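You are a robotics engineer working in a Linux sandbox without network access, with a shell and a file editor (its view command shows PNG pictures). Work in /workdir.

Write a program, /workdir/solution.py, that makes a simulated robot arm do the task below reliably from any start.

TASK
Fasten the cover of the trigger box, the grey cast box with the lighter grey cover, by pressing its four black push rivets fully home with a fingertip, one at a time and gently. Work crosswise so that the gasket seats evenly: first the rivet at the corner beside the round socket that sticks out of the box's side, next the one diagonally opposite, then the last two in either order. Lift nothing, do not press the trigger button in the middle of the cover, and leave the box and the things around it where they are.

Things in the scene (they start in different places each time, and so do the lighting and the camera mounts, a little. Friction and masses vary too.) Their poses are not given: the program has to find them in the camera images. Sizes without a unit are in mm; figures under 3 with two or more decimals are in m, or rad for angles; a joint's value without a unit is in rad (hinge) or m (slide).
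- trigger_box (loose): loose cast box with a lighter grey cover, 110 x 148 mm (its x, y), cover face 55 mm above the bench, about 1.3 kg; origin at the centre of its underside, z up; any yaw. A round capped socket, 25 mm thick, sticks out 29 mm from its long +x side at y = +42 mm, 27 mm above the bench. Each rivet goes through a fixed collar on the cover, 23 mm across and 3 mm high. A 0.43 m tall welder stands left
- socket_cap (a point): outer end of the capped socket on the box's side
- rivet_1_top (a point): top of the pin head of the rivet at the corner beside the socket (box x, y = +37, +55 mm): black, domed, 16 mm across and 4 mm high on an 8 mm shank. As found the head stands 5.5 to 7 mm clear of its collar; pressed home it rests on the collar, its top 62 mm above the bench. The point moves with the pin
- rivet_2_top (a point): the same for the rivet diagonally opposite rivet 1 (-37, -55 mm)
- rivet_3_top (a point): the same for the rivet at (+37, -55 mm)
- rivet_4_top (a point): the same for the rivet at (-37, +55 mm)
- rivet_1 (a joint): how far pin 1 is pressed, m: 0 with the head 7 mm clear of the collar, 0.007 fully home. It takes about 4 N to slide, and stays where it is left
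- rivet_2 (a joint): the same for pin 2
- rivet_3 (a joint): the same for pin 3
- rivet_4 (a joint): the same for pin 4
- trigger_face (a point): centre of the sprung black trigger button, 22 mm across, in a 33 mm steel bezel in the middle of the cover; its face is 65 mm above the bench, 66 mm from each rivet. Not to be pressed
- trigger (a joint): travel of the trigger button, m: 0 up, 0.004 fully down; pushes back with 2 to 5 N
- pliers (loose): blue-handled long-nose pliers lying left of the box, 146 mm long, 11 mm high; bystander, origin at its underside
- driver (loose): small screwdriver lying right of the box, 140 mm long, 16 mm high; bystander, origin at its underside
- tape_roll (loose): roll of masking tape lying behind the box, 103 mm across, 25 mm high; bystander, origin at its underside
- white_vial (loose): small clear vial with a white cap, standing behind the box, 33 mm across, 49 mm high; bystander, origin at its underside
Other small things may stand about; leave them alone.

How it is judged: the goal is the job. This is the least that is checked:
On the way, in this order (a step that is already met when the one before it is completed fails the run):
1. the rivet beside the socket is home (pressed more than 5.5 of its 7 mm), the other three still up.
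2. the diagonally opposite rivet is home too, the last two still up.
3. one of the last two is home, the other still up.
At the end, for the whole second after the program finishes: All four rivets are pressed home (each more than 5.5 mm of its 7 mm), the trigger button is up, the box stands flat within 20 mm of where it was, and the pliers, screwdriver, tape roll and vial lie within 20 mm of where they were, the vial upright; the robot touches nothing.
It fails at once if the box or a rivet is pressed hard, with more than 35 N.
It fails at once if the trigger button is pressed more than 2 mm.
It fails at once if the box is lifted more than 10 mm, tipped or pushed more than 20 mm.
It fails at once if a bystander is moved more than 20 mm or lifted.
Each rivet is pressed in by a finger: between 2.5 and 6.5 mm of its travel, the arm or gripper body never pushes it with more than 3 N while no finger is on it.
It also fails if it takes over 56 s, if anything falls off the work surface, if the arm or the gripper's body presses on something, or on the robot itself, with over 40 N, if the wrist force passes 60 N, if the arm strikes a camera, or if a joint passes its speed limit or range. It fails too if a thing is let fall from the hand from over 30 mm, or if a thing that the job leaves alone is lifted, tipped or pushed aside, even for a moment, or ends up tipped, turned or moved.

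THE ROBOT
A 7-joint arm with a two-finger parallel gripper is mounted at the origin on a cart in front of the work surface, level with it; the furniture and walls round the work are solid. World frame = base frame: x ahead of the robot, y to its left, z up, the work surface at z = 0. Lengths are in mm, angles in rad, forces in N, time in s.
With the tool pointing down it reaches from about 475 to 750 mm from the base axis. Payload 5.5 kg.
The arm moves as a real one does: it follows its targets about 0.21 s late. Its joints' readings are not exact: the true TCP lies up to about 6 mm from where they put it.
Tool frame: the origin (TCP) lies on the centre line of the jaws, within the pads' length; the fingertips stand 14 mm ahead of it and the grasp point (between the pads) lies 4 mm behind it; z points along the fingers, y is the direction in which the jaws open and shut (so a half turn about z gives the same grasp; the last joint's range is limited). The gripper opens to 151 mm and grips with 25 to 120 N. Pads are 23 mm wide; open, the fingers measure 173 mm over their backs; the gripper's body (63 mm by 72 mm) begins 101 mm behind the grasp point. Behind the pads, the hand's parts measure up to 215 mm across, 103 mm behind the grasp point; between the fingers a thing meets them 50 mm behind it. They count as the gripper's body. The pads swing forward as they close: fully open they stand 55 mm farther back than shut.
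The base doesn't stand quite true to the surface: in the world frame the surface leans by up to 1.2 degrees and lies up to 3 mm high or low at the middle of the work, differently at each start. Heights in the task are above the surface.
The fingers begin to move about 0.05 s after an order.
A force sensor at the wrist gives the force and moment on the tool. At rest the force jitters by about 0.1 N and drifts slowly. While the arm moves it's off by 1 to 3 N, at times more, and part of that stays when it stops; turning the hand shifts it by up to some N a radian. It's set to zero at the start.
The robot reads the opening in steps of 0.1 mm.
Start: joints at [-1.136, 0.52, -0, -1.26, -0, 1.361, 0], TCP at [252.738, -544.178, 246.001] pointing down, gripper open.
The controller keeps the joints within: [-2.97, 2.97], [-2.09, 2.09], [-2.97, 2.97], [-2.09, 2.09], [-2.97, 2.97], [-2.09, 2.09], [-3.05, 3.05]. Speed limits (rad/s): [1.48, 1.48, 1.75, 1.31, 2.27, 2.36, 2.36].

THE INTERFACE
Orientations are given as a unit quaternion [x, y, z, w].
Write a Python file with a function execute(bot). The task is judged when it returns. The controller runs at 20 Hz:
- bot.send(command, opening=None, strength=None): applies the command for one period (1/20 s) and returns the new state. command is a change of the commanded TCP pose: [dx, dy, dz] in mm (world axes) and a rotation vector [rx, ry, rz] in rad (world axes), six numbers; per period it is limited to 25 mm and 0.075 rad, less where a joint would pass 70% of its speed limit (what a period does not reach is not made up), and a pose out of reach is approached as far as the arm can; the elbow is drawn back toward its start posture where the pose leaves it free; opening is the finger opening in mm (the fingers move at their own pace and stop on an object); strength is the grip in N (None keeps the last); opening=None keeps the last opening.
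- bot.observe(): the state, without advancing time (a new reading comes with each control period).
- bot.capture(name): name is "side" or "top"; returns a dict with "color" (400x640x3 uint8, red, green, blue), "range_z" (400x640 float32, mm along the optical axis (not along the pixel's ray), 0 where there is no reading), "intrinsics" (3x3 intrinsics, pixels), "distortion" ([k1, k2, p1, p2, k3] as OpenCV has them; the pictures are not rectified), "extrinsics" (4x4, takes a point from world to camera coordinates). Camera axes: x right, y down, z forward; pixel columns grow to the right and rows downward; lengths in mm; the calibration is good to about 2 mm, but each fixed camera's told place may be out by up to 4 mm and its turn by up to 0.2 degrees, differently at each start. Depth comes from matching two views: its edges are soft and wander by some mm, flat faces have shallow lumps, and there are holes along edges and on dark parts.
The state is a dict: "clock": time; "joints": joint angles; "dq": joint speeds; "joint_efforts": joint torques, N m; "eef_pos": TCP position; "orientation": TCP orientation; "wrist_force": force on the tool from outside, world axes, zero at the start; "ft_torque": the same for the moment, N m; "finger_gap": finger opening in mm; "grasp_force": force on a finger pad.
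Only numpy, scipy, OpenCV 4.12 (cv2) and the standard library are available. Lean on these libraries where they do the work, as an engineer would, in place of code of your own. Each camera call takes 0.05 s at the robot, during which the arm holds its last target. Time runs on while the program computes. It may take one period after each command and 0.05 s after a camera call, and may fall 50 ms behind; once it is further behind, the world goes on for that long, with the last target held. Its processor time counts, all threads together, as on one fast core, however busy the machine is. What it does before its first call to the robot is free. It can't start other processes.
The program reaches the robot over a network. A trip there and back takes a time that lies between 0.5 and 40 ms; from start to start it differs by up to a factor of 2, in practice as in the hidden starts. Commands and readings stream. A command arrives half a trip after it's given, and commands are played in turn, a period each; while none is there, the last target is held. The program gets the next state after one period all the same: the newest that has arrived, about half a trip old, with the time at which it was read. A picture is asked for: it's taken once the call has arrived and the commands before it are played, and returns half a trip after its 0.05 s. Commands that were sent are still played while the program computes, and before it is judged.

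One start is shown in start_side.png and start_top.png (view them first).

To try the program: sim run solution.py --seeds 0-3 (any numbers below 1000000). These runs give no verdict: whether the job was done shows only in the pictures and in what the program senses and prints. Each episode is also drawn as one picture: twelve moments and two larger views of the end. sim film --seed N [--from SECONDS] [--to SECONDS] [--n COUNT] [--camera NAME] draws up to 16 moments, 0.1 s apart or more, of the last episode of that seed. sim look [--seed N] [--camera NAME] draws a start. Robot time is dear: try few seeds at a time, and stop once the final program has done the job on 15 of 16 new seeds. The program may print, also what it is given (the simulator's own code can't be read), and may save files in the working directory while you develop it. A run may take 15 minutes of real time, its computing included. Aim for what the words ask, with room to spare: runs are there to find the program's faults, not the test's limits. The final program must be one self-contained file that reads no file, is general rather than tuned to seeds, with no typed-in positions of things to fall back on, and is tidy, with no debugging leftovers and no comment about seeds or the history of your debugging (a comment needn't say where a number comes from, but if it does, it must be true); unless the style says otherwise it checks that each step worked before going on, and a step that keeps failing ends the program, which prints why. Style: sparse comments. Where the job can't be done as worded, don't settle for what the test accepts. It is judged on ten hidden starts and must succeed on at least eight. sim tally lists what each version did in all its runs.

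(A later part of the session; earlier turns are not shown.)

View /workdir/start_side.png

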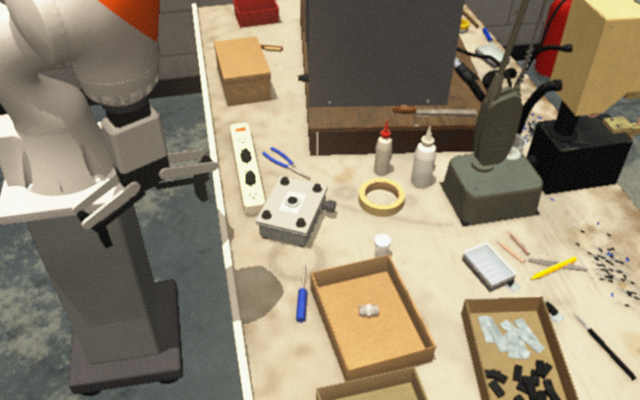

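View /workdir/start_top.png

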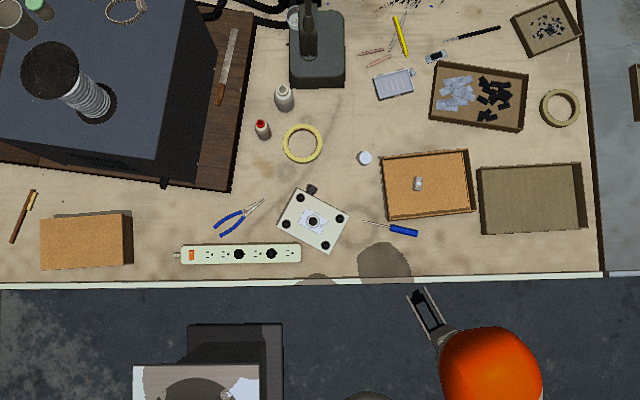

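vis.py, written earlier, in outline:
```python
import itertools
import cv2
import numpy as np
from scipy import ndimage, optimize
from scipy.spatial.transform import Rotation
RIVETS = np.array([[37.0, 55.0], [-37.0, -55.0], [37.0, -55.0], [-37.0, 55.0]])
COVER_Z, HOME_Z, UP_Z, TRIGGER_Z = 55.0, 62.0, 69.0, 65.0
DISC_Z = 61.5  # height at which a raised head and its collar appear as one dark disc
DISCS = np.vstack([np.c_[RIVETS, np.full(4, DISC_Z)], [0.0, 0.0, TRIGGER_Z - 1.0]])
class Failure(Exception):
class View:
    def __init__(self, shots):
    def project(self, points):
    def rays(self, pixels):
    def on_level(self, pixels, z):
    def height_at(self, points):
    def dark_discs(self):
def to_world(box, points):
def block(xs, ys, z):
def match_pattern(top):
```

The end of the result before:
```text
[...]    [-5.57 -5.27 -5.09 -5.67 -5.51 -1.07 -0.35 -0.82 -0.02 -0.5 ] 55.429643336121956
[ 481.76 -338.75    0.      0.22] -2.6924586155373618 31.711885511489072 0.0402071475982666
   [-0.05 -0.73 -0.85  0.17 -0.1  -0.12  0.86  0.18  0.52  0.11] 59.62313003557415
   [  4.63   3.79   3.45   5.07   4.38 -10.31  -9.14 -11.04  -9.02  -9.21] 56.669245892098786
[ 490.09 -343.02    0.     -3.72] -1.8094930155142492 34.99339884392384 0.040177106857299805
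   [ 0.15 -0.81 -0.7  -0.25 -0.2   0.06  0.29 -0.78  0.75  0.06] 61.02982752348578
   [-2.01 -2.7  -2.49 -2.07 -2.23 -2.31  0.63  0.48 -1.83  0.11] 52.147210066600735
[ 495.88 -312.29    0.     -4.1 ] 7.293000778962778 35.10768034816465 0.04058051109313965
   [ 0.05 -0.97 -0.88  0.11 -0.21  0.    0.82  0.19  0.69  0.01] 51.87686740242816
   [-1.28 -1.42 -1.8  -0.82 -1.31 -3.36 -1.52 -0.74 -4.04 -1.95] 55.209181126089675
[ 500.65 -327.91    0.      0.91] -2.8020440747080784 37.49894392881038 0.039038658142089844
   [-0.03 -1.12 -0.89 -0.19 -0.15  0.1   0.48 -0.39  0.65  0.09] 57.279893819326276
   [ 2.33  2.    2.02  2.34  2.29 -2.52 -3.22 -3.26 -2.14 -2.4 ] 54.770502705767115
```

```bash
cd /workdir; cat > vis2.py <<'E'


def locate_box(bot):
    top, side = (View([bot.capture(name) for _ in range(3)]) for name in ("top", "side"))
    box = match_pattern(top)
    options = [box, box + [0, 0, 0, np.pi]]
    scores = [socket_score(option, [top]) for option in options]
    box = options[int(np.argmax(scores))]
    sightings = []
    for view in (top, side):
        pixels = view.dark_discs()
        spots = view.on_level(pixels, DISC_Z)
        misses = np.linalg.norm(to_world(box, DISCS)[:, None] - spots, axis=2)
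        seen = misses.min(1) < 22.0
        rays = view.rays(pixels[misses.argmin(1)[seen]])
        sightings.append((view.eye, rays / np.linalg.norm(rays, axis=1, keepdims=True), DISCS[seen]))

    def residuals(pose):
        off_ray = [np.cross(to_world(pose, discs) - eye, rays).ravel() for eye, rays, discs in sightings]
        return np.r_[np.concatenate(off_ray) / np.sqrt(len(DISCS)), 1.3 * pose[2]]

    return optimize.least_squares(residuals, box).x
E
cat vis.py vis2.py > ex.py; cat >> ex.py <<'E'
import pickle,time
def execute(bot):
    log=[];pics=[]
    box=locate_box(bot); print(box)
    s=bot.observe(); cmd=s['eef_pos'].copy()
    def step(d,tag):
        nonlocal cmd,s
        s=bot.send(np.r_[d,0,0,0],opening=0,strength=60); cmd=cmd+d
        log.append((tag,cmd.copy(),s))
    def go(p,v=200):
        a=cmd.copy(); n=int(np.ceil(1.5*np.linalg.norm(p-a)/v*20))+4
        for i in range(1,n+1):
            u=i/n; step(a+(p-a)*u*u*(3-2*u)-cmd,'go')
    def wait(n,tag='wait'):
        for _ in range(n): step(np.zeros(3),tag)
    R=to_world(box,np.c_[RIVETS,[UP_Z]*4])
    go(R[0]+[0,0,14+70])
    for i,r in enumerate(R):
        go(r+[0,0,14+14],120); wait(12)
        pics.append((s,[bot.capture(n) for n in('top','side')]))
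        wait(5,'tare%d'%i); f0=np.mean([l[2]['wrist_force'] for l in log[-5:]],0)
        while s['wrist_force'][2]-f0[2]<10 and cmd[2]>r[2]+14-22:
            step(np.array([0,0,-.3]),'down%d'%i)
        wait(10,'hold%d'%i)
        go(r+[0,0,14+20],100)
    go(cmd+[0,0,60])
    pickle.dump((box,log,pics),open('d/ex_%d.pkl'%(box[0]*100),'wb'))
E
sim run ex.py --seeds 0-1; ls d pics
```

```text
seed 0: ran (33.99 s)
  peaks (forces smoothed over 0.04 s; joint_speed as a share of its limit): {'wrist_N': 38.44, 'joint_speed': 0.29}
  printed:
    [ 5.00854351e+02 -3.56697338e+02 -2.37863519e-01 -1.79877230e+00]
seed 1: ran (33.06 s)
  peaks (forces smoothed over 0.04 s; joint_speed as a share of its limit): {'wrist_N': 40.55, 'joint_speed': 0.28}
  printed:
    [ 484.08321674 -341.55209874   -1.61808418    3.34888583]
seed 0 drawn, picture: /workdir/pics/film_8_0.png
seed 1 drawn, picture: /workdir/pics/film_8_1.png
2 run
d:
cap_1799221712323.pkl
cap_1799221712346.pkl
cap_1799221712495.pkl
cap_1799221712643.pkl
cap_1799221718736.pkl
cap_1799221718792.pkl
ex_48408.pkl
ex_50085.pkl

pics:
film_8_0.png
film_8_1.png
```

View /workdir/pics/film_8_0.png

```bash
cd /workdir; cat > l.py <<'E'
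import pickle,sys,numpy as np,cv2
from vis import *
np.set_printoptions(suppress=True,precision=2,linewidth=200)
rows=[]
for f in ('d/ex_50085.pkl','d/ex_48408.pkl'):
    box,log,pics=pickle.load(open(f,'rb'))
    for i in range(4):
        t=[l[2] for l in log if l[0]=='tare%d'%i]
        f0=np.mean([s['wrist_force'] for s in t],0);m0=np.mean([s['ft_torque'] for s in t],0)
        print(f,i,f0,m0)
        L=[l for l in log if l[0] in('down%d'%i,'hold%d'%i)]
        for k,(tag,c,s) in enumerate(L):
            if (i==0 and (k>20 or k%3==0)) or (k>25 and k%6==0): print(tag,'%.2f'%s['clock'],c[2:],s['eef_pos']-[c[0],c[1],14],s['wrist_force']-f0,1000*(s['ft_torque']-m0),s['finger_gap'])
    r=[]
    for s,(a,b) in pics:
        v=View([b]);u,w=v.project(s['eef_pos']-[0,0,14])[0].astype(int)
        im=cv2.resize(b['color'][w-60:w+40,u-40:u+40,::-1],None,fx=5,fy=5,interpolation=cv2.INTER_CUBIC)
        cv2.circle(im,(202,302),3,(0,0,255),-1); r.append(im)
    rows.append(np.hstack(r))
cv2.imwrite('a.png',np.vstack(rows))
E
python3 l.py
```

View /workdir/a.png

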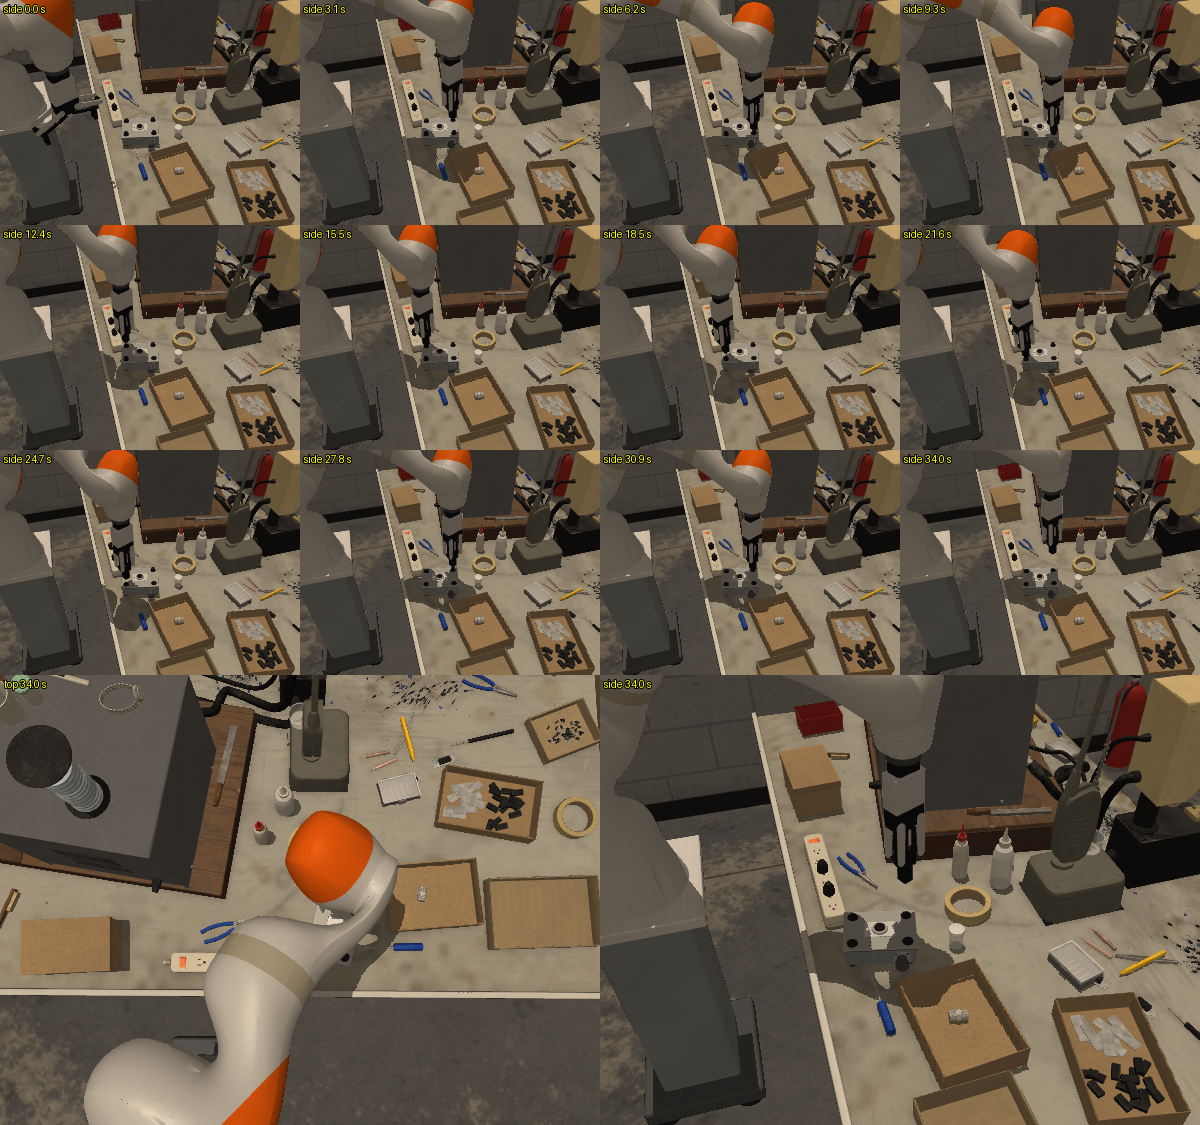

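```text
d/ex_50085.pkl 0 [-0.    0.08 -0.12] [-0.   -0.01 -0.  ]
down0 4.97 [96.46] [ 0.01  0.01 82.77] [ 0.03 -0.03 -0.1 ] [-2.87 -0.7   4.82] 0.0
down0 5.12 [95.56] [-0.02 -0.   82.5 ] [-0.3  -0.02  0.05] [ 6.14 -3.64 -2.42] -0.0
down0 5.28 [94.66] [ 0.    0.02 81.81] [-0.04 -0.14  0.12] [-0.32 -8.24 -6.91] 0.0
down0 5.42 [93.76] [ 0.01  0.03 80.95] [-0.04 -0.02  0.06] [ 7.94 -1.52 -8.36] -0.0
down0 5.58 [92.86] [-0.02 -0.02 80.08] [ 0.03  0.01 -0.01] [ 1.43  2.51 -0.69] -0.0
down0 5.72 [91.96] [-0.03  0.04 79.17] [ 0.11 -0.13  0.32] [ 4.44  4.33 -0.92] 0.0
down0 5.88 [91.06] [-0.01  0.03 78.27] [ 0.07 -0.15  0.27] [13.73  6.63  1.96] 0.0
down0 6.03 [90.16] [-0.01  0.03 77.37] [0.1  0.11 0.23] [ 3.91 -4.1   0.87] 0.0
down0 6.08 [89.86] [-0.01  0.01 77.1 ] [-0.02  0.06  0.23] [ 7.78 -0.06 14.08] 0.0
down0 6.12 [89.56] [-0.01  0.04 76.75] [-0.02  0.09  0.13] [ 3.23 -0.02 -0.99] 0.0
down0 6.17 [89.26] [-0.01 -0.02 76.52] [-0.06  0.03  0.23] [6.79 0.69 1.2 ] 0.0
down0 6.22 [88.96] [-0.01 -0.01 76.2 ] [-0.1  -0.12  0.04] [ 5.47 -1.98  5.73] 0.0
down0 6.28 [88.66] [-0.03 -0.   75.89] [-0.05  0.02  0.16] [  0.72 -11.63  -0.22] -0.0
down0 6.33 [88.36] [-0.01  0.05 75.58] [-0.05 -0.16  0.31] [8.2  0.12 4.86] 0.0
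down0 6.38 [88.06] [ 0.01  0.04 75.29] [ 0.2   0.11 -0.07] [17.11 -1.91  2.99] 0.0
down0 6.42 [87.76] [-0.02  0.01 74.98] [-0.1   0.   -0.09] [ 7.85 -1.36  1.89] 0.0
down0 6.47 [87.46] [-0.02  0.04 74.66] [-0.1   0.28  0.39] [ 0.83 -4.58 -8.78] 0.0
down0 6.53 [87.16] [-0.   0.  74.4] [-0.13 -0.06  0.08] [ 1.23  3.48 -0.11] -0.0
down0 6.58 [86.86] [-0.02  0.02 74.08] [-0.12 -0.01  0.08] [ 4.83  2.51 -0.65] 0.0
down0 6.62 [86.56] [-0.03  0.01 73.77] [-0.18  0.05  0.24] [ 6.52  2.44 -0.25] 0.0
down0 6.67 [86.26] [-0.02  0.03 73.48] [0.   0.05 0.29] [ 2.35 -3.77 -2.38] -0.0
down0 6.72 [85.96] [-0.01  0.01 73.17] [0.21 0.02 0.3 ] [ 4.21 -5.38  6.47] 0.0
down0 6.78 [85.66] [-0.04  0.03 72.87] [-0.01 -0.05  0.15] [2.87 8.01 7.15] 0.0
down0 6.83 [85.36] [-0.03  0.   72.57] [0.14 0.08 0.21] [ 5.26 10.45 11.46] 0.0
down0 6.88 [85.06] [-0.    0.05 72.26] [-0.04 -0.03  0.24] [13.94  3.79  7.73] 0.0
down0 6.92 [84.76] [-0.02  0.02 71.98] [-0.17  0.26  0.18] [11.85 -0.04  0.67] -0.0
down0 6.97 [84.46] [-0.02 -0.01 71.71] [-0.04  0.13  0.27] [4.44 3.63 1.52] 0.0
down0 7.03 [84.16] [-0.03  0.01 71.39] [0.03 0.04 0.13] [ 4.63  7.8  11.22] -0.0
down0 7.08 [83.86] [-0.    0.02 71.09] [-0.04  0.06  0.23] [7.88 2.74 2.81] 0.0
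down0 7.12 [83.56] [ 0.   -0.01 70.8 ] [-0.17 -0.01  0.29] [9.73 3.76 5.24] 0.0
down0 7.17 [83.26] [-0.    0.05 70.48] [-0.19  0.27  0.16] [15.88 -3.75  5.79] 0.0
down0 7.22 [82.96] [-0.    0.01 70.19] [-0.04  0.15  0.18] [ 6.54 -0.57 -0.82] 0.0
down0 7.28 [82.66] [-0.02  0.01 69.9 ] [ 0.05  0.1  -0.07] [ 5.26  5.73 -6.29] 0.0
down0 7.33 [82.36] [ 0.    0.03 69.57] [0.19 0.14 0.23] [ 2.38 -2.25 -7.74] 0.0
down0 7.38 [82.06] [ 0.02  0.01 69.31] [0.31 0.07 0.08] [ 3.94  5.44 11.24] 0.0
down0 7.42 [81.76] [-0.01  0.06 68.96] [-0.11  0.07 -0.01] [ 8.33  3.34 -3.1 ] -0.0
down0 7.47 [81.46] [-0.    0.01 68.68] [0.07 0.08 0.03] [-1.66 -8.67 -5.66] 0.0
down0 7.53 [81.16] [-0.04  0.02 68.38] [0.01 0.09 0.98] [-1.76 35.97 -1.11] 0.0
down0 7.58 [80.86] [ 0.02 -0.   68.18] [-0.57  0.44  4.2 ] [107.27 237.56  -5.05] 0.0
down0 7.62 [80.56] [ 0.01 -0.04 67.95] [-0.77  0.57  3.95] [153.08 253.62  -0.38] 0.0
down0 7.67 [80.26] [ 0.01 -0.03 67.65] [-0.8   0.56  4.18] [167.93 268.27  -2.91] 0.0
down0 7.72 [79.96] [ 0.02 -0.02 67.36] [-0.86  0.56  4.13] [159.29 263.07  -9.16] 0.0
down0 7.78 [79.66] [ 0.01 -0.02 67.06] [-0.71  0.65  4.18] [152.29 268.01   1.3 ] 0.0
down0 7.83 [79.36] [-0.02 -0.02 66.74] [-0.68  0.64  4.03] [162.64 269.67  -2.08] 0.0
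down0 7.88 [79.06] [-0.03 -0.04 66.43] [-0.66  0.79  4.09] [166.38 278.76  -7.19] 0.0
down0 7.92 [78.76] [-0.   -0.02 66.16] [-0.75  0.75  4.35] [160.97 279.3    9.09] 0.0
down0 7.97 [78.46] [ 0.01  0.01 65.85] [-0.91  0.49  4.13] [159.79 283.56  -1.11] 0.0
down0 8.03 [78.16] [-0.   -0.01 65.56] [-0.77  0.46  4.14] [161.21 285.1    7.12] 0.0
down0 8.07 [77.86] [-0.02  0.01 65.24] [-0.65  0.79  4.19] [157.94 291.88  -8.41] 0.0
down0 8.12 [77.56] [-0.05 -0.04 64.93] [-0.91  0.59  4.28] [150.21 288.3   -0.13] 0.0
down0 8.18 [77.26] [-0.02  0.03 64.63] [-0.84  0.7   4.28] [148.41 301.84  -4.57] 0.0
down0 8.22 [76.96] [ 0.   -0.02 64.36] [-0.87  0.48  4.41] [146.78 308.07  -1.72] 0.0
down0 8.28 [76.66] [-0.02 -0.01 64.04] [-0.77  0.57  4.15] [149.19 305.6   -2.76] 0.0
down0 8.32 [76.36] [-0.02 -0.02 63.74] [-0.91  0.16  4.28] [151.05 318.63   0.15] 0.0
down0 8.38 [76.06] [-0.02 -0.01 63.46] [-0.88  0.41  4.07] [151.95 317.69  -1.1 ] 0.0
down0 8.43 [75.76] [-0.02  0.   63.14] [-0.91  0.47  4.25] [170.97 320.66   4.32] 0.0
down0 8.47 [75.46] [-0.02 -0.02 62.86] [-1.01  0.51  4.41] [166.42 314.59   1.13] 0.0
down0 8.53 [75.16] [-0.02 -0.   62.53] [-1.06  0.68  4.18] [177.99 314.51  -7.44] 0.0
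down0 8.57 [74.86] [ 0.    0.02 62.23] [-0.91  0.51  4.15] [175.62 314.98  -5.84] 0.0
down0 8.62 [74.56] [-0.02 -0.   61.95] [-0.86  0.39  4.1 ] [187.25 312.84   2.21] 0.0
down0 8.68 [74.26] [-0.01 -0.   61.71] [-1.97  0.91  9.12] [300.28 641.6  -11.86] 0.0
down0 8.72 [73.96] [-0.02 -0.02 61.54] [-2.78  1.69 13.79] [500.06 972.73  -8.68] 0.0
hold0 8.78 [73.96] [-0.02 -0.07 61.44] [-3.58  2.22 18.35] [ 679.07 1307.29   -9.74] 0.0
hold0 8.82 [73.96] [ 0.02 -0.06 61.33] [-4.84  2.87 22.38] [ 863.75 1600.39  -17.99] 0.0
hold0 8.88 [73.96] [-0.02 -0.09 61.25] [-5.44  3.17 25.06] [ 983.37 1807.63  -14.97] 0.0
hold0 8.93 [73.96] [ 0.   -0.11 61.22] [-5.88  3.57 27.18] [1081.77 1961.23  -30.81] 0.0
hold0 8.97 [73.96] [ 0.02 -0.11 61.2 ] [-6.09  3.6  28.2 ] [1143.39 2063.51  -29.56] 0.0
hold0 9.03 [73.96] [ 0.01 -0.13 61.19] [-6.29  3.9  29.07] [1185.05 2108.66  -26.4 ] 0.0
hold0 9.07 [73.96] [ 0.04 -0.11 61.19] [-6.42  4.   29.56] [1221.2  2146.55  -33.73] 0.0
hold0 9.12 [73.96] [ 0.02 -0.13 61.17] [-6.55  4.17 29.97] [1228.36 2181.99  -22.68] 0.0
hold0 9.18 [73.96] [ 0.04 -0.12 61.17] [-6.65  4.06 30.19] [1241.12 2206.81  -34.6 ] 0.0
hold0 9.22 [73.96] [ 0.03 -0.12 61.16] [-6.68  3.97 30.07] [1242.27 2214.12  -26.76] 0.0
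d/ex_50085.pkl 1 [ 0.1   0.13 -0.  ] [ 0.   -0.01 -0.  ]
down1 14.28 [87.46] [-0.03  0.04 74.68] [-0.19  0.03  0.08] [ 8.   -3.12  0.28] 0.0
down1 14.58 [85.66] [-0.    0.03 72.9 ] [-0.01  0.07 -0.1 ] [ 2.85  3.08 -4.39] 0.0
down1 14.88 [83.86] [-0.03  0.03 71.08] [-0.24 -0.22 -0.1 ] [-6.9  -1.01  0.06] 0.0
down1 15.18 [82.06] [-0.03  0.04 69.27] [-0.25  0.1   0.39] [ 4.05 10.57  1.01] 0.0
down1 15.48 [80.26] [ 0.01 -0.   67.6 ] [-1.08  0.45  4.24] [141.74 251.23   2.39] 0.0
down1 15.78 [78.46] [-0.01  0.04 65.79] [-0.56  0.63  4.07] [189.29 244.13  -3.53] 0.0
down1 16.08 [76.66] [ 0.    0.04 63.99] [-0.72  0.56  4.09] [215.38 243.2   -4.2 ] 0.0
hold1 16.38 [75.46] [ 0.01  0.01 62.64] [-5.26  3.2  26.44] [ 976.7  1666.17  -14.03] 0.0
hold1 16.68 [75.46] [ 0.   -0.01 62.44] [-7.48  4.88 36.87] [1446.14 2422.72  -27.27] 0.0
d/ex_50085.pkl 2 [0.1  0.11 0.05] [ 0.01 -0.01 -0.  ]
down2 21.09 [87.46] [-0.01  0.02 74.69] [ 0.13 -0.01  0.04] [-3.94 -7.15  0.2 ] 0.0
down2 21.39 [85.66] [-0.04  0.02 72.87] [-0.15  0.11  0.22] [-4.47 -2.65  7.76] 0.0
down2 21.69 [83.86] [ 0.    0.03 71.1 ] [-0.14  0.18  0.1 ] [ 4.88 -6.05 -0.11] 0.0
down2 21.99 [82.06] [-0.03  0.04 69.28] [-0.03  0.03  0.52] [ 5.04  5.76 -2.53] 0.0
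down2 22.29 [80.26] [-0.02 -0.01 67.6 ] [-0.83  0.57  4.  ] [158.99 249.06  -1.84] 0.0
down2 22.59 [78.46] [-0.03  0.   65.8 ] [-0.82  0.74  4.36] [186.98 244.76   0.43] 0.0
down2 22.89 [76.66] [-0.02  0.04 64.  ] [-0.61  1.08  4.24] [236.78 243.67   0.74] 0.0
down2 23.19 [74.86] [-0.03  0.03 62.21] [-1.69  1.1   8.31] [325.35 511.91 -15.2 ] 0.0
hold2 23.49 [74.56] [-0.04 -0.07 61.66] [-6.43  4.94 33.26] [1418.72 2169.21  -23.93] 0.0
d/ex_50085.pkl 3 [-0.15  0.02  0.08] [ 0. -0. -0.]
down3 28.79 [87.46] [-0.04  0.04 74.67] [0.24 0.17 0.05] [10.21 -6.71 -3.3 ] 0.0
down3 29.09 [85.66] [-0.04  0.04 72.89] [ 0.24  0.11 -0.03] [ 8.32 -4.51  2.58] 0.0
down3 29.39 [83.86] [-0.02  0.01 71.09] [ 0.06  0.22 -0.15] [ -6.85 -12.05   3.25] 0.0
down3 29.69 [82.06] [-0.01  0.   69.4 ] [-0.59  0.51  3.93] [124.88 254.82  -7.34] 0.0
down3 29.99 [80.26] [-0.    0.01 67.63] [-0.63  0.96  3.94] [151.65 260.17  -5.27] 0.0
down3 30.29 [78.46] [-0.01  0.05 65.83] [-0.56  0.94  4.06] [192.83 270.57   7.67] 0.0
down3 30.59 [76.66] [-0.03  0.05 64.  ] [-0.43  0.92  4.12] [231.19 262.34 -11.45] 0.0
down3 30.89 [74.86] [-0.04  0.03 62.38] [-2.6   1.9  13.44] [530.85 885.29 -15.13] 0.0
hold3 31.19 [74.86] [ 0.05 -0.01 62.03] [-6.14  4.14 29.52] [1226.22 2107.14  -30.75] 0.0
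d/ex_48408.pkl 0 [-0.05  0.18 -0.04] [ 0. -0.  0.]
down0 4.50 [95.08] [-0.02 -0.05 81.38] [0.14 0.08 0.17] [ 0.03 -1.07  1.78] -0.0
down0 4.65 [94.18] [ 0.04 -0.02 81.19] [ 0.13 -0.23  0.14] [0.36 0.96 3.56] 0.0
down0 4.80 [93.28] [ 0.04 -0.02 80.51] [0.17 0.14 0.11] [-5.42  1.92  1.63] 0.0
down0 4.95 [92.38] [ 0.02 -0.04 79.66] [ 0.04 -0.23  0.08] [2.   2.74 0.23] 0.0
down0 5.10 [91.48] [ 0.02 -0.03 78.78] [ 0.06  0.14 -0.12] [-3.46 -2.45 -3.21] 0.0
down0 5.25 [90.58] [ 0.02  0.   77.88] [-0.02  0.   -0.1 ] [-5.15 -0.43 -3.32] 0.0
down0 5.40 [89.68] [ 0.   -0.05 76.97] [ 0.03 -0.2   0.1 ] [-5.92  2.25  2.18] 0.0
down0 5.55 [88.78] [ 0.02 -0.04 76.08] [ 0.14 -0.11  0.26] [-4.35  1.88 -0.39] -0.0
down0 5.60 [88.48] [ 0.03 -0.01 75.79] [-0.01  0.02  0.11] [-2.65 -4.3   4.35] -0.0
down0 5.65 [88.18] [ 0.02  0.03 75.47] [ 0.02 -0.09 -0.01] [-0.68  3.62  3.37] 0.0
down0 5.70 [87.88] [ 0.01 -0.02 75.16] [ 0.03 -0.16  0.01] [-9.31 -3.45 -8.33] -0.0
down0 5.75 [87.58] [ 0.01 -0.03 74.88] [0.09 0.16 0.09] [-4.61  4.15  0.31] -0.0
down0 5.80 [87.28] [ 0.03 -0.02 74.57] [ 0.09 -0.11  0.1 ] [-15.3    7.29 -10.15] 0.0
down0 5.85 [86.98] [-0.   -0.01 74.25] [ 0.02 -0.09  0.11] [-10.33  -2.09  -7.97] 0.0
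down0 5.90 [86.68] [ 0.02 -0.02 73.98] [-0.03 -0.04  0.14] [-1.55 -3.73 -0.56] 0.0
down0 5.95 [86.38] [ 0.01 -0.01 73.68] [-0.15 -0.01 -0.01] [ -0.75  -2.63 -10.04] 0.0
down0 6.00 [86.08] [-0.02 -0.02 73.35] [-0.33 -0.34  0.21] [-1.1   5.37 -9.59] 0.0
down0 6.05 [85.78] [ 0.   -0.03 73.08] [ 0.07 -0.1   0.2 ] [-4.87 -3.09 -3.89] 0.0
down0 6.10 [85.48] [ 0.01 -0.   72.76] [-0.07 -0.03  0.31] [-5.13 -3.01  7.84] 0.0
down0 6.15 [85.18] [ 0.03 -0.01 72.46] [ 0.02 -0.06  0.06] [-4.04  5.47 -2.97] 0.0
down0 6.20 [84.88] [ 0.02 -0.04 72.18] [-0.06  0.06  0.23] [-6.56 -5.47 -0.63] 0.0
down0 6.25 [84.58] [ 0.02 -0.05 71.88] [-0.04  0.06  0.3 ] [-3.32  1.74 -0.4 ] 0.0
down0 6.30 [84.28] [ 0.   -0.03 71.57] [ 0.05 -0.17 -0.  ] [ 3.27  3.96 -5.2 ] 0.0
down0 6.35 [83.98] [ 0.03 -0.02 71.28] [-0.1  -0.22 -0.15] [-1.11  3.64 -7.13] -0.0
down0 6.40 [83.68] [ 0.   -0.03 70.99] [-0.07 -0.05  0.22] [-1.14 -1.38 -8.72] 0.0
down0 6.45 [83.38] [ 0.03 -0.04 70.68] [ 0.02 -0.16 -0.01] [ 0.22  3.58 -3.06] -0.0
down0 6.50 [83.08] [ 0.03 -0.01 70.37] [ 0.05 -0.2   0.06] [2.22 4.42 1.9 ] 0.0
down0 6.55 [82.78] [-0.01 -0.04 70.06] [0.08 0.03 0.16] [0.6  9.42 0.67] 0.0
down0 6.60 [82.48] [ 0.   -0.04 69.79] [ 0.14  0.02 -0.06] [-3.86 10.92 -8.5 ] 0.0
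down0 6.65 [82.18] [ 0.   -0.04 69.49] [ 0.05 -0.1   0.04] [ 2.12  1.91 -0.83] 0.0
down0 6.70 [81.88] [ 0.01 -0.01 69.19] [-0.08 -0.3   0.15] [ 0.19  5.64 -3.36] -0.0
down0 6.75 [81.58] [-0.01 -0.06 68.89] [0.16 0.   0.29] [-8.83  4.3   2.53] 0.0
down0 6.80 [81.28] [ 0.03 -0.03 68.61] [-0.49  0.17  3.03] [ 30.71 157.09  -3.45] 0.0
down0 6.85 [80.98] [ 0.01 -0.08 68.38] [-0.63  0.47  4.19] [125.53 234.17  -1.3 ] 0.0
down0 6.90 [80.68] [ 0.04 -0.05 68.12] [-0.72  0.38  4.05] [131.67 249.8   -4.  ] 0.0
down0 6.95 [80.38] [-0.   -0.09 67.81] [-0.78  0.51  4.16] [122.77 261.94  -5.  ] 0.0
down0 7.00 [80.08] [ 0.02 -0.07 67.53] [-0.69  0.41  4.11] [137.27 272.77 -12.13] 0.0
down0 7.05 [79.78] [ 0.02 -0.04 67.19] [-0.54  0.26  3.96] [124.44 272.7   -5.37] 0.0
down0 7.10 [79.48] [ 0.01 -0.05 66.91] [-0.75  0.33  4.11] [126.49 282.12  -5.84] 0.0
down0 7.15 [79.18] [ 0.02 -0.05 66.6 ] [-0.77  0.48  4.24] [126.82 289.31 -10.48] 0.0
down0 7.20 [78.88] [ 0.01 -0.06 66.32] [-0.93  0.3   4.11] [133.77 302.94  -3.44] 0.0
down0 7.25 [78.58] [-0.01 -0.03 66.  ] [-0.94  0.27  4.12] [136.2  302.61  -9.07] 0.0
down0 7.30 [78.28] [-0.01 -0.05 65.7 ] [-0.92  0.15  3.92] [126.71 310.41   0.93] 0.0
down0 7.35 [77.98] [-0.03 -0.06 65.38] [-1.11  0.11  4.19] [129.05 317.23  -6.37] 0.0
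down0 7.40 [77.68] [-0.03 -0.07 65.09] [-0.84  0.22  4.22] [137.87 328.74 -10.92] 0.0
down0 7.45 [77.38] [-0.01 -0.08 64.81] [-0.83  0.28  4.24] [125.72 335.25  -6.75] 0.0
down0 7.50 [77.08] [-0.04 -0.05 64.49] [-1.03  0.37  4.34] [124.4  339.55  -1.67] 0.0
down0 7.55 [76.78] [-0.   -0.05 64.22] [-1.07  0.23  4.16] [129.14 344.49  -5.54] 0.0
down0 7.60 [76.48] [-0.02 -0.05 63.89] [-0.98  0.4   4.15] [130.27 353.58  -7.86] 0.0
down0 7.65 [76.18] [-0.   -0.06 63.61] [-1.03  0.22  4.16] [129.93 360.18  -5.16] 0.0
down0 7.70 [75.88] [-0.02 -0.05 63.29] [-0.99  0.17  4.22] [127.49 362.75  -6.46] 0.0
down0 7.75 [75.58] [-0.04 -0.05 63.  ] [-1.11  0.04  4.43] [125.05 365.94  -8.99] 0.0
down0 7.80 [75.28] [-0.06 -0.03 62.68] [-1.21  0.26  4.55] [126.18 384.96  -9.93] 0.0
down0 7.85 [74.98] [-0.02 -0.06 62.4 ] [-1.24  0.45  4.25] [123.77 383.39 -17.3 ] 0.0
down0 7.90 [74.68] [-0.03 -0.06 62.15] [-2.26  0.7   9.8 ] [226.8  767.94 -12.95] 0.0
down0 7.95 [74.38] [-0.06 -0.1  61.99] [-3.26  1.49 15.3 ] [ 464.17 1148.89  -20.64] 0.0
hold0 8.00 [74.38] [-0.07 -0.13 61.87] [-4.52  2.38 21.08] [ 700.93 1526.93  -29.49] 0.0
hold0 8.05 [74.38] [-0.05 -0.16 61.75] [-5.58  3.17 25.94] [ 894.73 1879.42  -38.19] 0.0
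hold0 8.10 [74.38] [-0.07 -0.15 61.66] [-6.35  3.52 29.66] [1064.98 2150.96  -36.17] 0.0
hold0 8.15 [74.38] [-0.07 -0.17 61.64] [-6.87  3.94 32.  ] [1177.52 2324.36  -42.65] 0.0
hold0 8.20 [74.38] [-0.07 -0.2  61.59] [-7.14  4.32 33.48] [1246.41 2444.    -41.99] 0.0
hold0 8.25 [74.38] [-0.06 -0.2  61.58] [-7.49  4.24 34.52] [1300.3  2536.02  -48.08] 0.0
hold0 8.30 [74.38] [-0.07 -0.21 61.54] [-7.66  4.39 35.3 ] [1340.23 2586.04  -38.79] 0.0
hold0 8.35 [74.38] [-0.07 -0.22 61.57] [-7.74  4.47 35.61] [1350.75 2624.15  -41.44] 0.0
hold0 8.40 [74.38] [-0.09 -0.23 61.55] [-7.69  4.55 35.91] [1355.69 2634.54  -46.24] 0.0
hold0 8.45 [74.38] [-0.09 -0.22 61.55] [-7.78  4.66 35.99] [1365.53 2658.86  -42.83] 0.0
d/ex_48408.pkl 1 [ 0.06 -0.09 -0.01] [ 0.01 -0.   -0.  ]
down1 13.52 [86.08] [ 0.01 -0.01 73.37] [0.01 0.32 0.27] [ 1.97 -4.49 -2.17] -0.0
down1 13.82 [84.28] [-0.   -0.02 71.59] [ 0.19  0.08 -0.12] [-4.85 -8.56 -4.87] -0.0
down1 14.12 [82.48] [-0.   -0.02 69.76] [ 0.1   0.1  -0.04] [-20.44   3.53  -2.02] -0.0
down1 14.42 [80.68] [ 0.02 -0.06 68.06] [-0.94  0.49  3.97] [ 80.76 257.77   4.22] 0.0
down1 14.72 [78.88] [ 0.02 -0.05 66.3 ] [-0.96  0.47  4.14] [ 81.45 300.23  -0.25] 0.0
down1 15.02 [77.08] [-0.01 -0.05 64.49] [-1.04  0.18  4.19] [ 87.3  328.62  -4.84] 0.0
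down1 15.32 [75.28] [-0.01 -0.05 62.69] [-1.05  0.64  3.84] [ 85.09 364.74   1.89] 0.0
down1 15.62 [73.48] [-0.04 -0.07 61.08] [-3.43  1.4  15.47] [ 362.93 1155.13  -18.95] 0.0
hold1 15.92 [73.48] [ 0.05 -0.09 60.63] [-7.85  4.18 36.12] [1120.76 2600.53  -42.1 ] 0.0
d/ex_48408.pkl 2 [ 0.11 -0.06  0.04] [-0. -0.  0.]
down2 20.43 [86.08] [ 0.   -0.02 73.37] [-0.02  0.22 -0.24] [9.27 7.21 1.1 ] 0.0
down2 20.73 [84.28] [-0.01 -0.04 71.58] [-0.03 -0.06  0.23] [ 1.32 13.49  2.95] 0.0
down2 21.03 [82.48] [-0.01  0.01 69.76] [-0.09  0.09 -0.04] [ 4.53 -5.98  5.3 ] 0.0
down2 21.33 [80.68] [ 0.   -0.07 68.08] [-0.77  0.51  4.11] [ 98.48 263.12  -8.37] 0.0
down2 21.63 [78.88] [-0.01 -0.06 66.28] [-0.75  0.37  4.29] [ 92.88 302.14  -9.72] 0.0
down2 21.93 [77.08] [-0.03 -0.03 64.48] [-1.07  0.56  4.04] [102.91 332.34 -13.38] 0.0
down2 22.23 [75.28] [-0.05 -0.03 62.68] [-1.46  0.52  6.22] [100.55 515.63  -6.71] 0.0
hold2 22.53 [74.98] [-0.03 -0.09 62.01] [-7.66  4.11 36.35] [1106.52 2500.65  -37.67] 0.0
d/ex_48408.pkl 3 [0.14 0.13 0.03] [-0.   -0.01  0.  ]
down3 27.80 [86.08] [ 0.02 -0.   73.38] [-0.14 -0.16 -0.11] [ 7.5  10.17 -5.29] 0.0
down3 28.10 [84.28] [ 0.03 -0.   71.58] [ 0.17 -0.01  0.23] [-0.05  1.29  2.62] 0.0
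down3 28.40 [82.48] [-0.01 -0.02 69.78] [ 0.12 -0.19 -0.05] [-2.19  5.09 -0.87] 0.0
down3 28.70 [80.68] [-0.03 -0.01 67.96] [-0.01 -0.3  -0.09] [ 4.29 14.3   0.37] 0.0
down3 29.00 [78.88] [ 0.04 -0.02 66.32] [-0.66  0.44  4.28] [129.84 264.62  -6.23] 0.0
down3 29.30 [77.08] [ 0.02 -0.03 64.53] [-1.    0.36  4.03] [138.14 303.77  -7.42] 0.0
down3 29.60 [75.28] [-0.04 -0.06 62.72] [-0.89  0.38  4.32] [134.29 348.14 -12.35] 0.0
down3 29.90 [73.48] [-0.01 -0.03 60.94] [-1.61  0.46  6.32] [145.67 534.14 -11.18] 0.0
hold3 30.20 [73.18] [ 0.01 -0.15 60.37] [-6.3   3.42 27.54] [1028.12 2052.87  -36.98] 0.0
```

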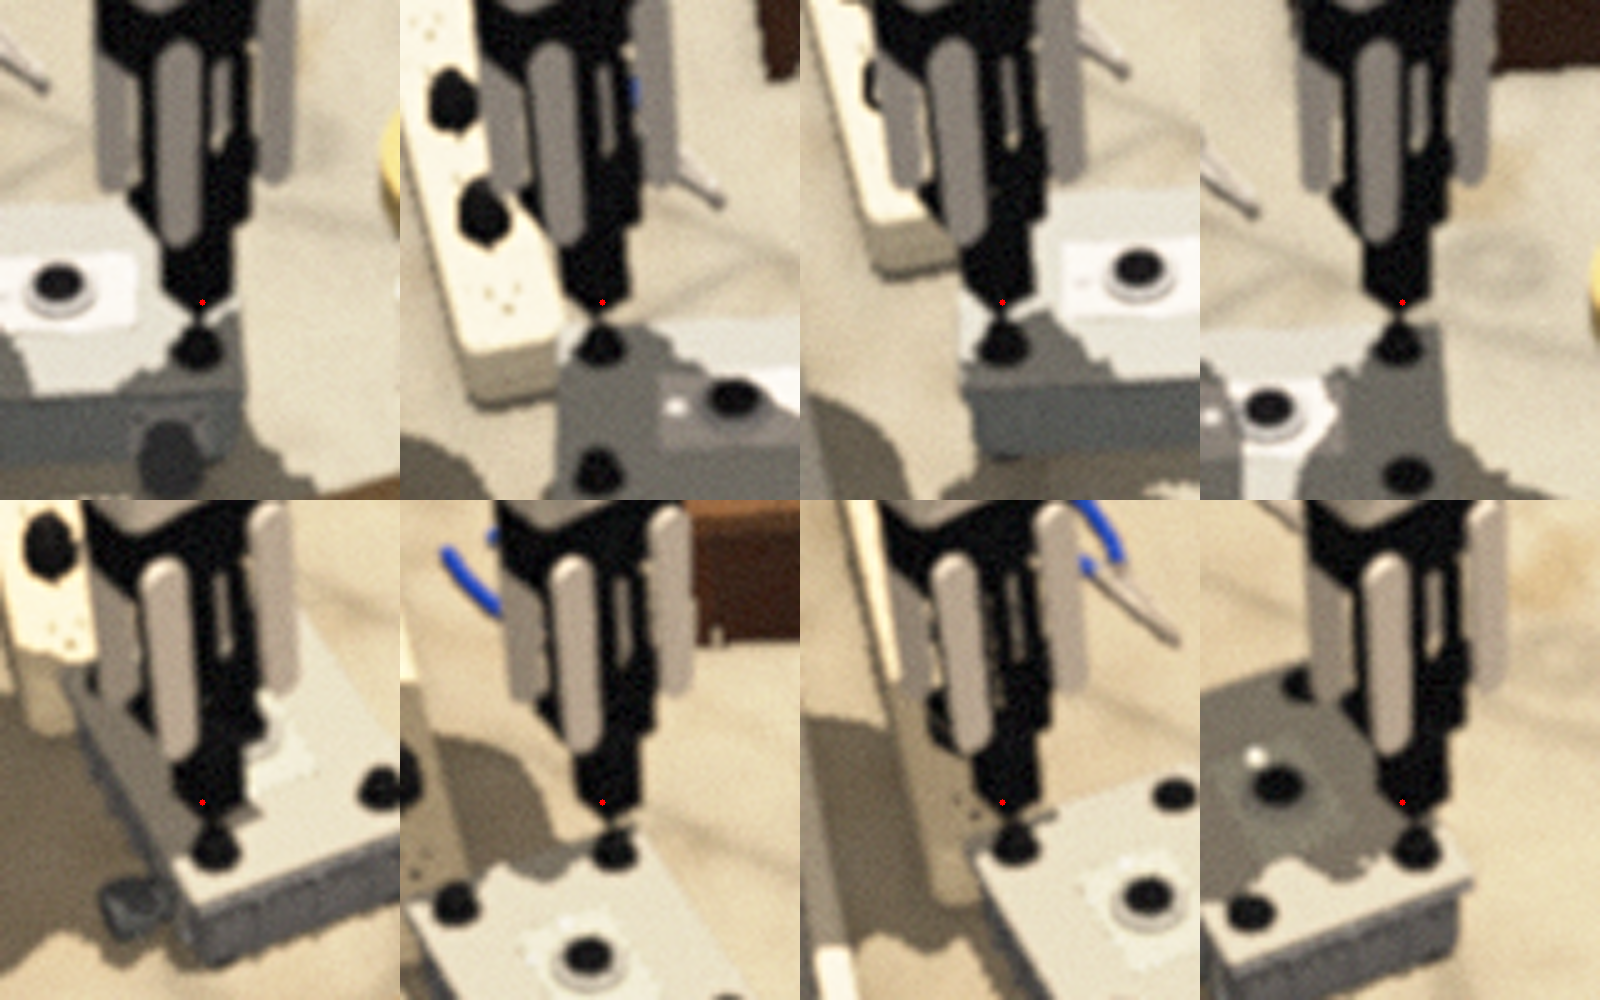

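```bash
cd /workdir; cat > l2.py <<'E'
import pickle,numpy as np
np.set_printoptions(suppress=True,precision=2,linewidth=200)
for f in ('d/ex_50085.pkl','d/ex_48408.pkl'):
    box,log,pics=pickle.load(open(f,'rb'))
    print('go',np.abs([l[2]['wrist_force'] for l in log[:70]]).max(0), [ (round(l[2]['clock'],1),l[2]['finger_gap']) for l in log[:70:8]])
    for i in range(4):
        L=[l[2] for l in log if l[0] in('tare%d'%i,'down%d'%i,'hold%d'%i)]
        F=np.array([s['wrist_force'] for s in L]);M=1000*np.array([s['ft_torque'] for s in L])
        F-=F[:35].mean(0);M-=M[:35].mean(0)
        out=[]
        for Lv in (280,300,320):
          for m in ((F[:,2]>3)&(F[:,2]<11),F[:,2]>11):
            f_,m_=F[m].mean(0),M[m].mean(0)
            out.append(np.array([-(m_[1]+Lv*f_[0])/f_[2],(m_[0]-Lv*f_[1])/f_[2]]))
        # lever from Mz consistency: M.F=0 gives no L; regress within slide
        m=(F[:,2]>3)&(F[:,2]<6)
        print(*out, m_[2]/f_[2], (F[m,0].std()))
E
python3 l2.py
```

```text
go [1.1  0.99 0.73] [(0.4, 150.749), (0.8, 89.535), (1.2, 24.511), (1.6, 0.0), (2.0, 0.0), (2.4, -0.0), (2.8, 0.0), (3.2, -0.0), (3.6, -0.0)]
[-14.03  -0.86] [-12.06   2.99] [-9.92 -3.61] [-7.72  0.33] [-5.8  -6.35] [-3.37 -2.32] -0.9213035382947535 0.11750508460013966
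[-13.43   5.75] [-9.23  2.98] [-10.     3.22] [-5.27  0.44] [-6.56  0.68] [-1.31 -2.1 ] -0.8058407995501823 0.1425115760370663
[-8.62 -6.09] [-10.04   1.9 ] [-4.93 -9.87] [-6.09 -1.01] [ -1.24 -13.65] [-2.15 -3.91] -0.8573868084503533 0.09308536815149697
[-18.96  -2.28] [-11.95   2.57] [-15.63  -5.65] [-7.75 -0.17] [-12.29  -9.02] [-3.54 -2.92] -1.0319559885061433 0.10633219168742117
go [1.26 0.97 1.03] [(0.4, 150.749), (0.8, 91.31299999999999), (1.2, 25.781), (1.6, -0.0), (2.0, 0.0), (2.4, -0.0), (2.8, 0.0), (3.2, 0.0), (3.6, 0.0)]
[-11.42   7.67] [-12.45   1.9 ] [-6.72  5.99] [-8.1  -0.59] [-2.02  4.31] [-3.75 -3.09] -1.2430806943336907 0.1846594807513434
[-9.03 -5.09] [-11.03   0.1 ] [-3.65 -7.14] [-6.62 -2.06] [ 1.73 -9.18] [-2.21 -4.23] -1.1051478505309817 0.12803817770912113
[-13.37 -11.04] [-10.52  -0.55] [ -8.93 -13.46] [-6.32 -2.71] [ -4.5  -15.89] [-2.12 -4.87] -1.0085618758902093 0.15055788597363867
[-16.65  -2.26] [-11.81   1.  ] [-12.27  -4.67] [-7.33 -1.56] [-7.88 -7.08] [-2.85 -4.12] -1.3640038666620748 0.1618221175238114
```

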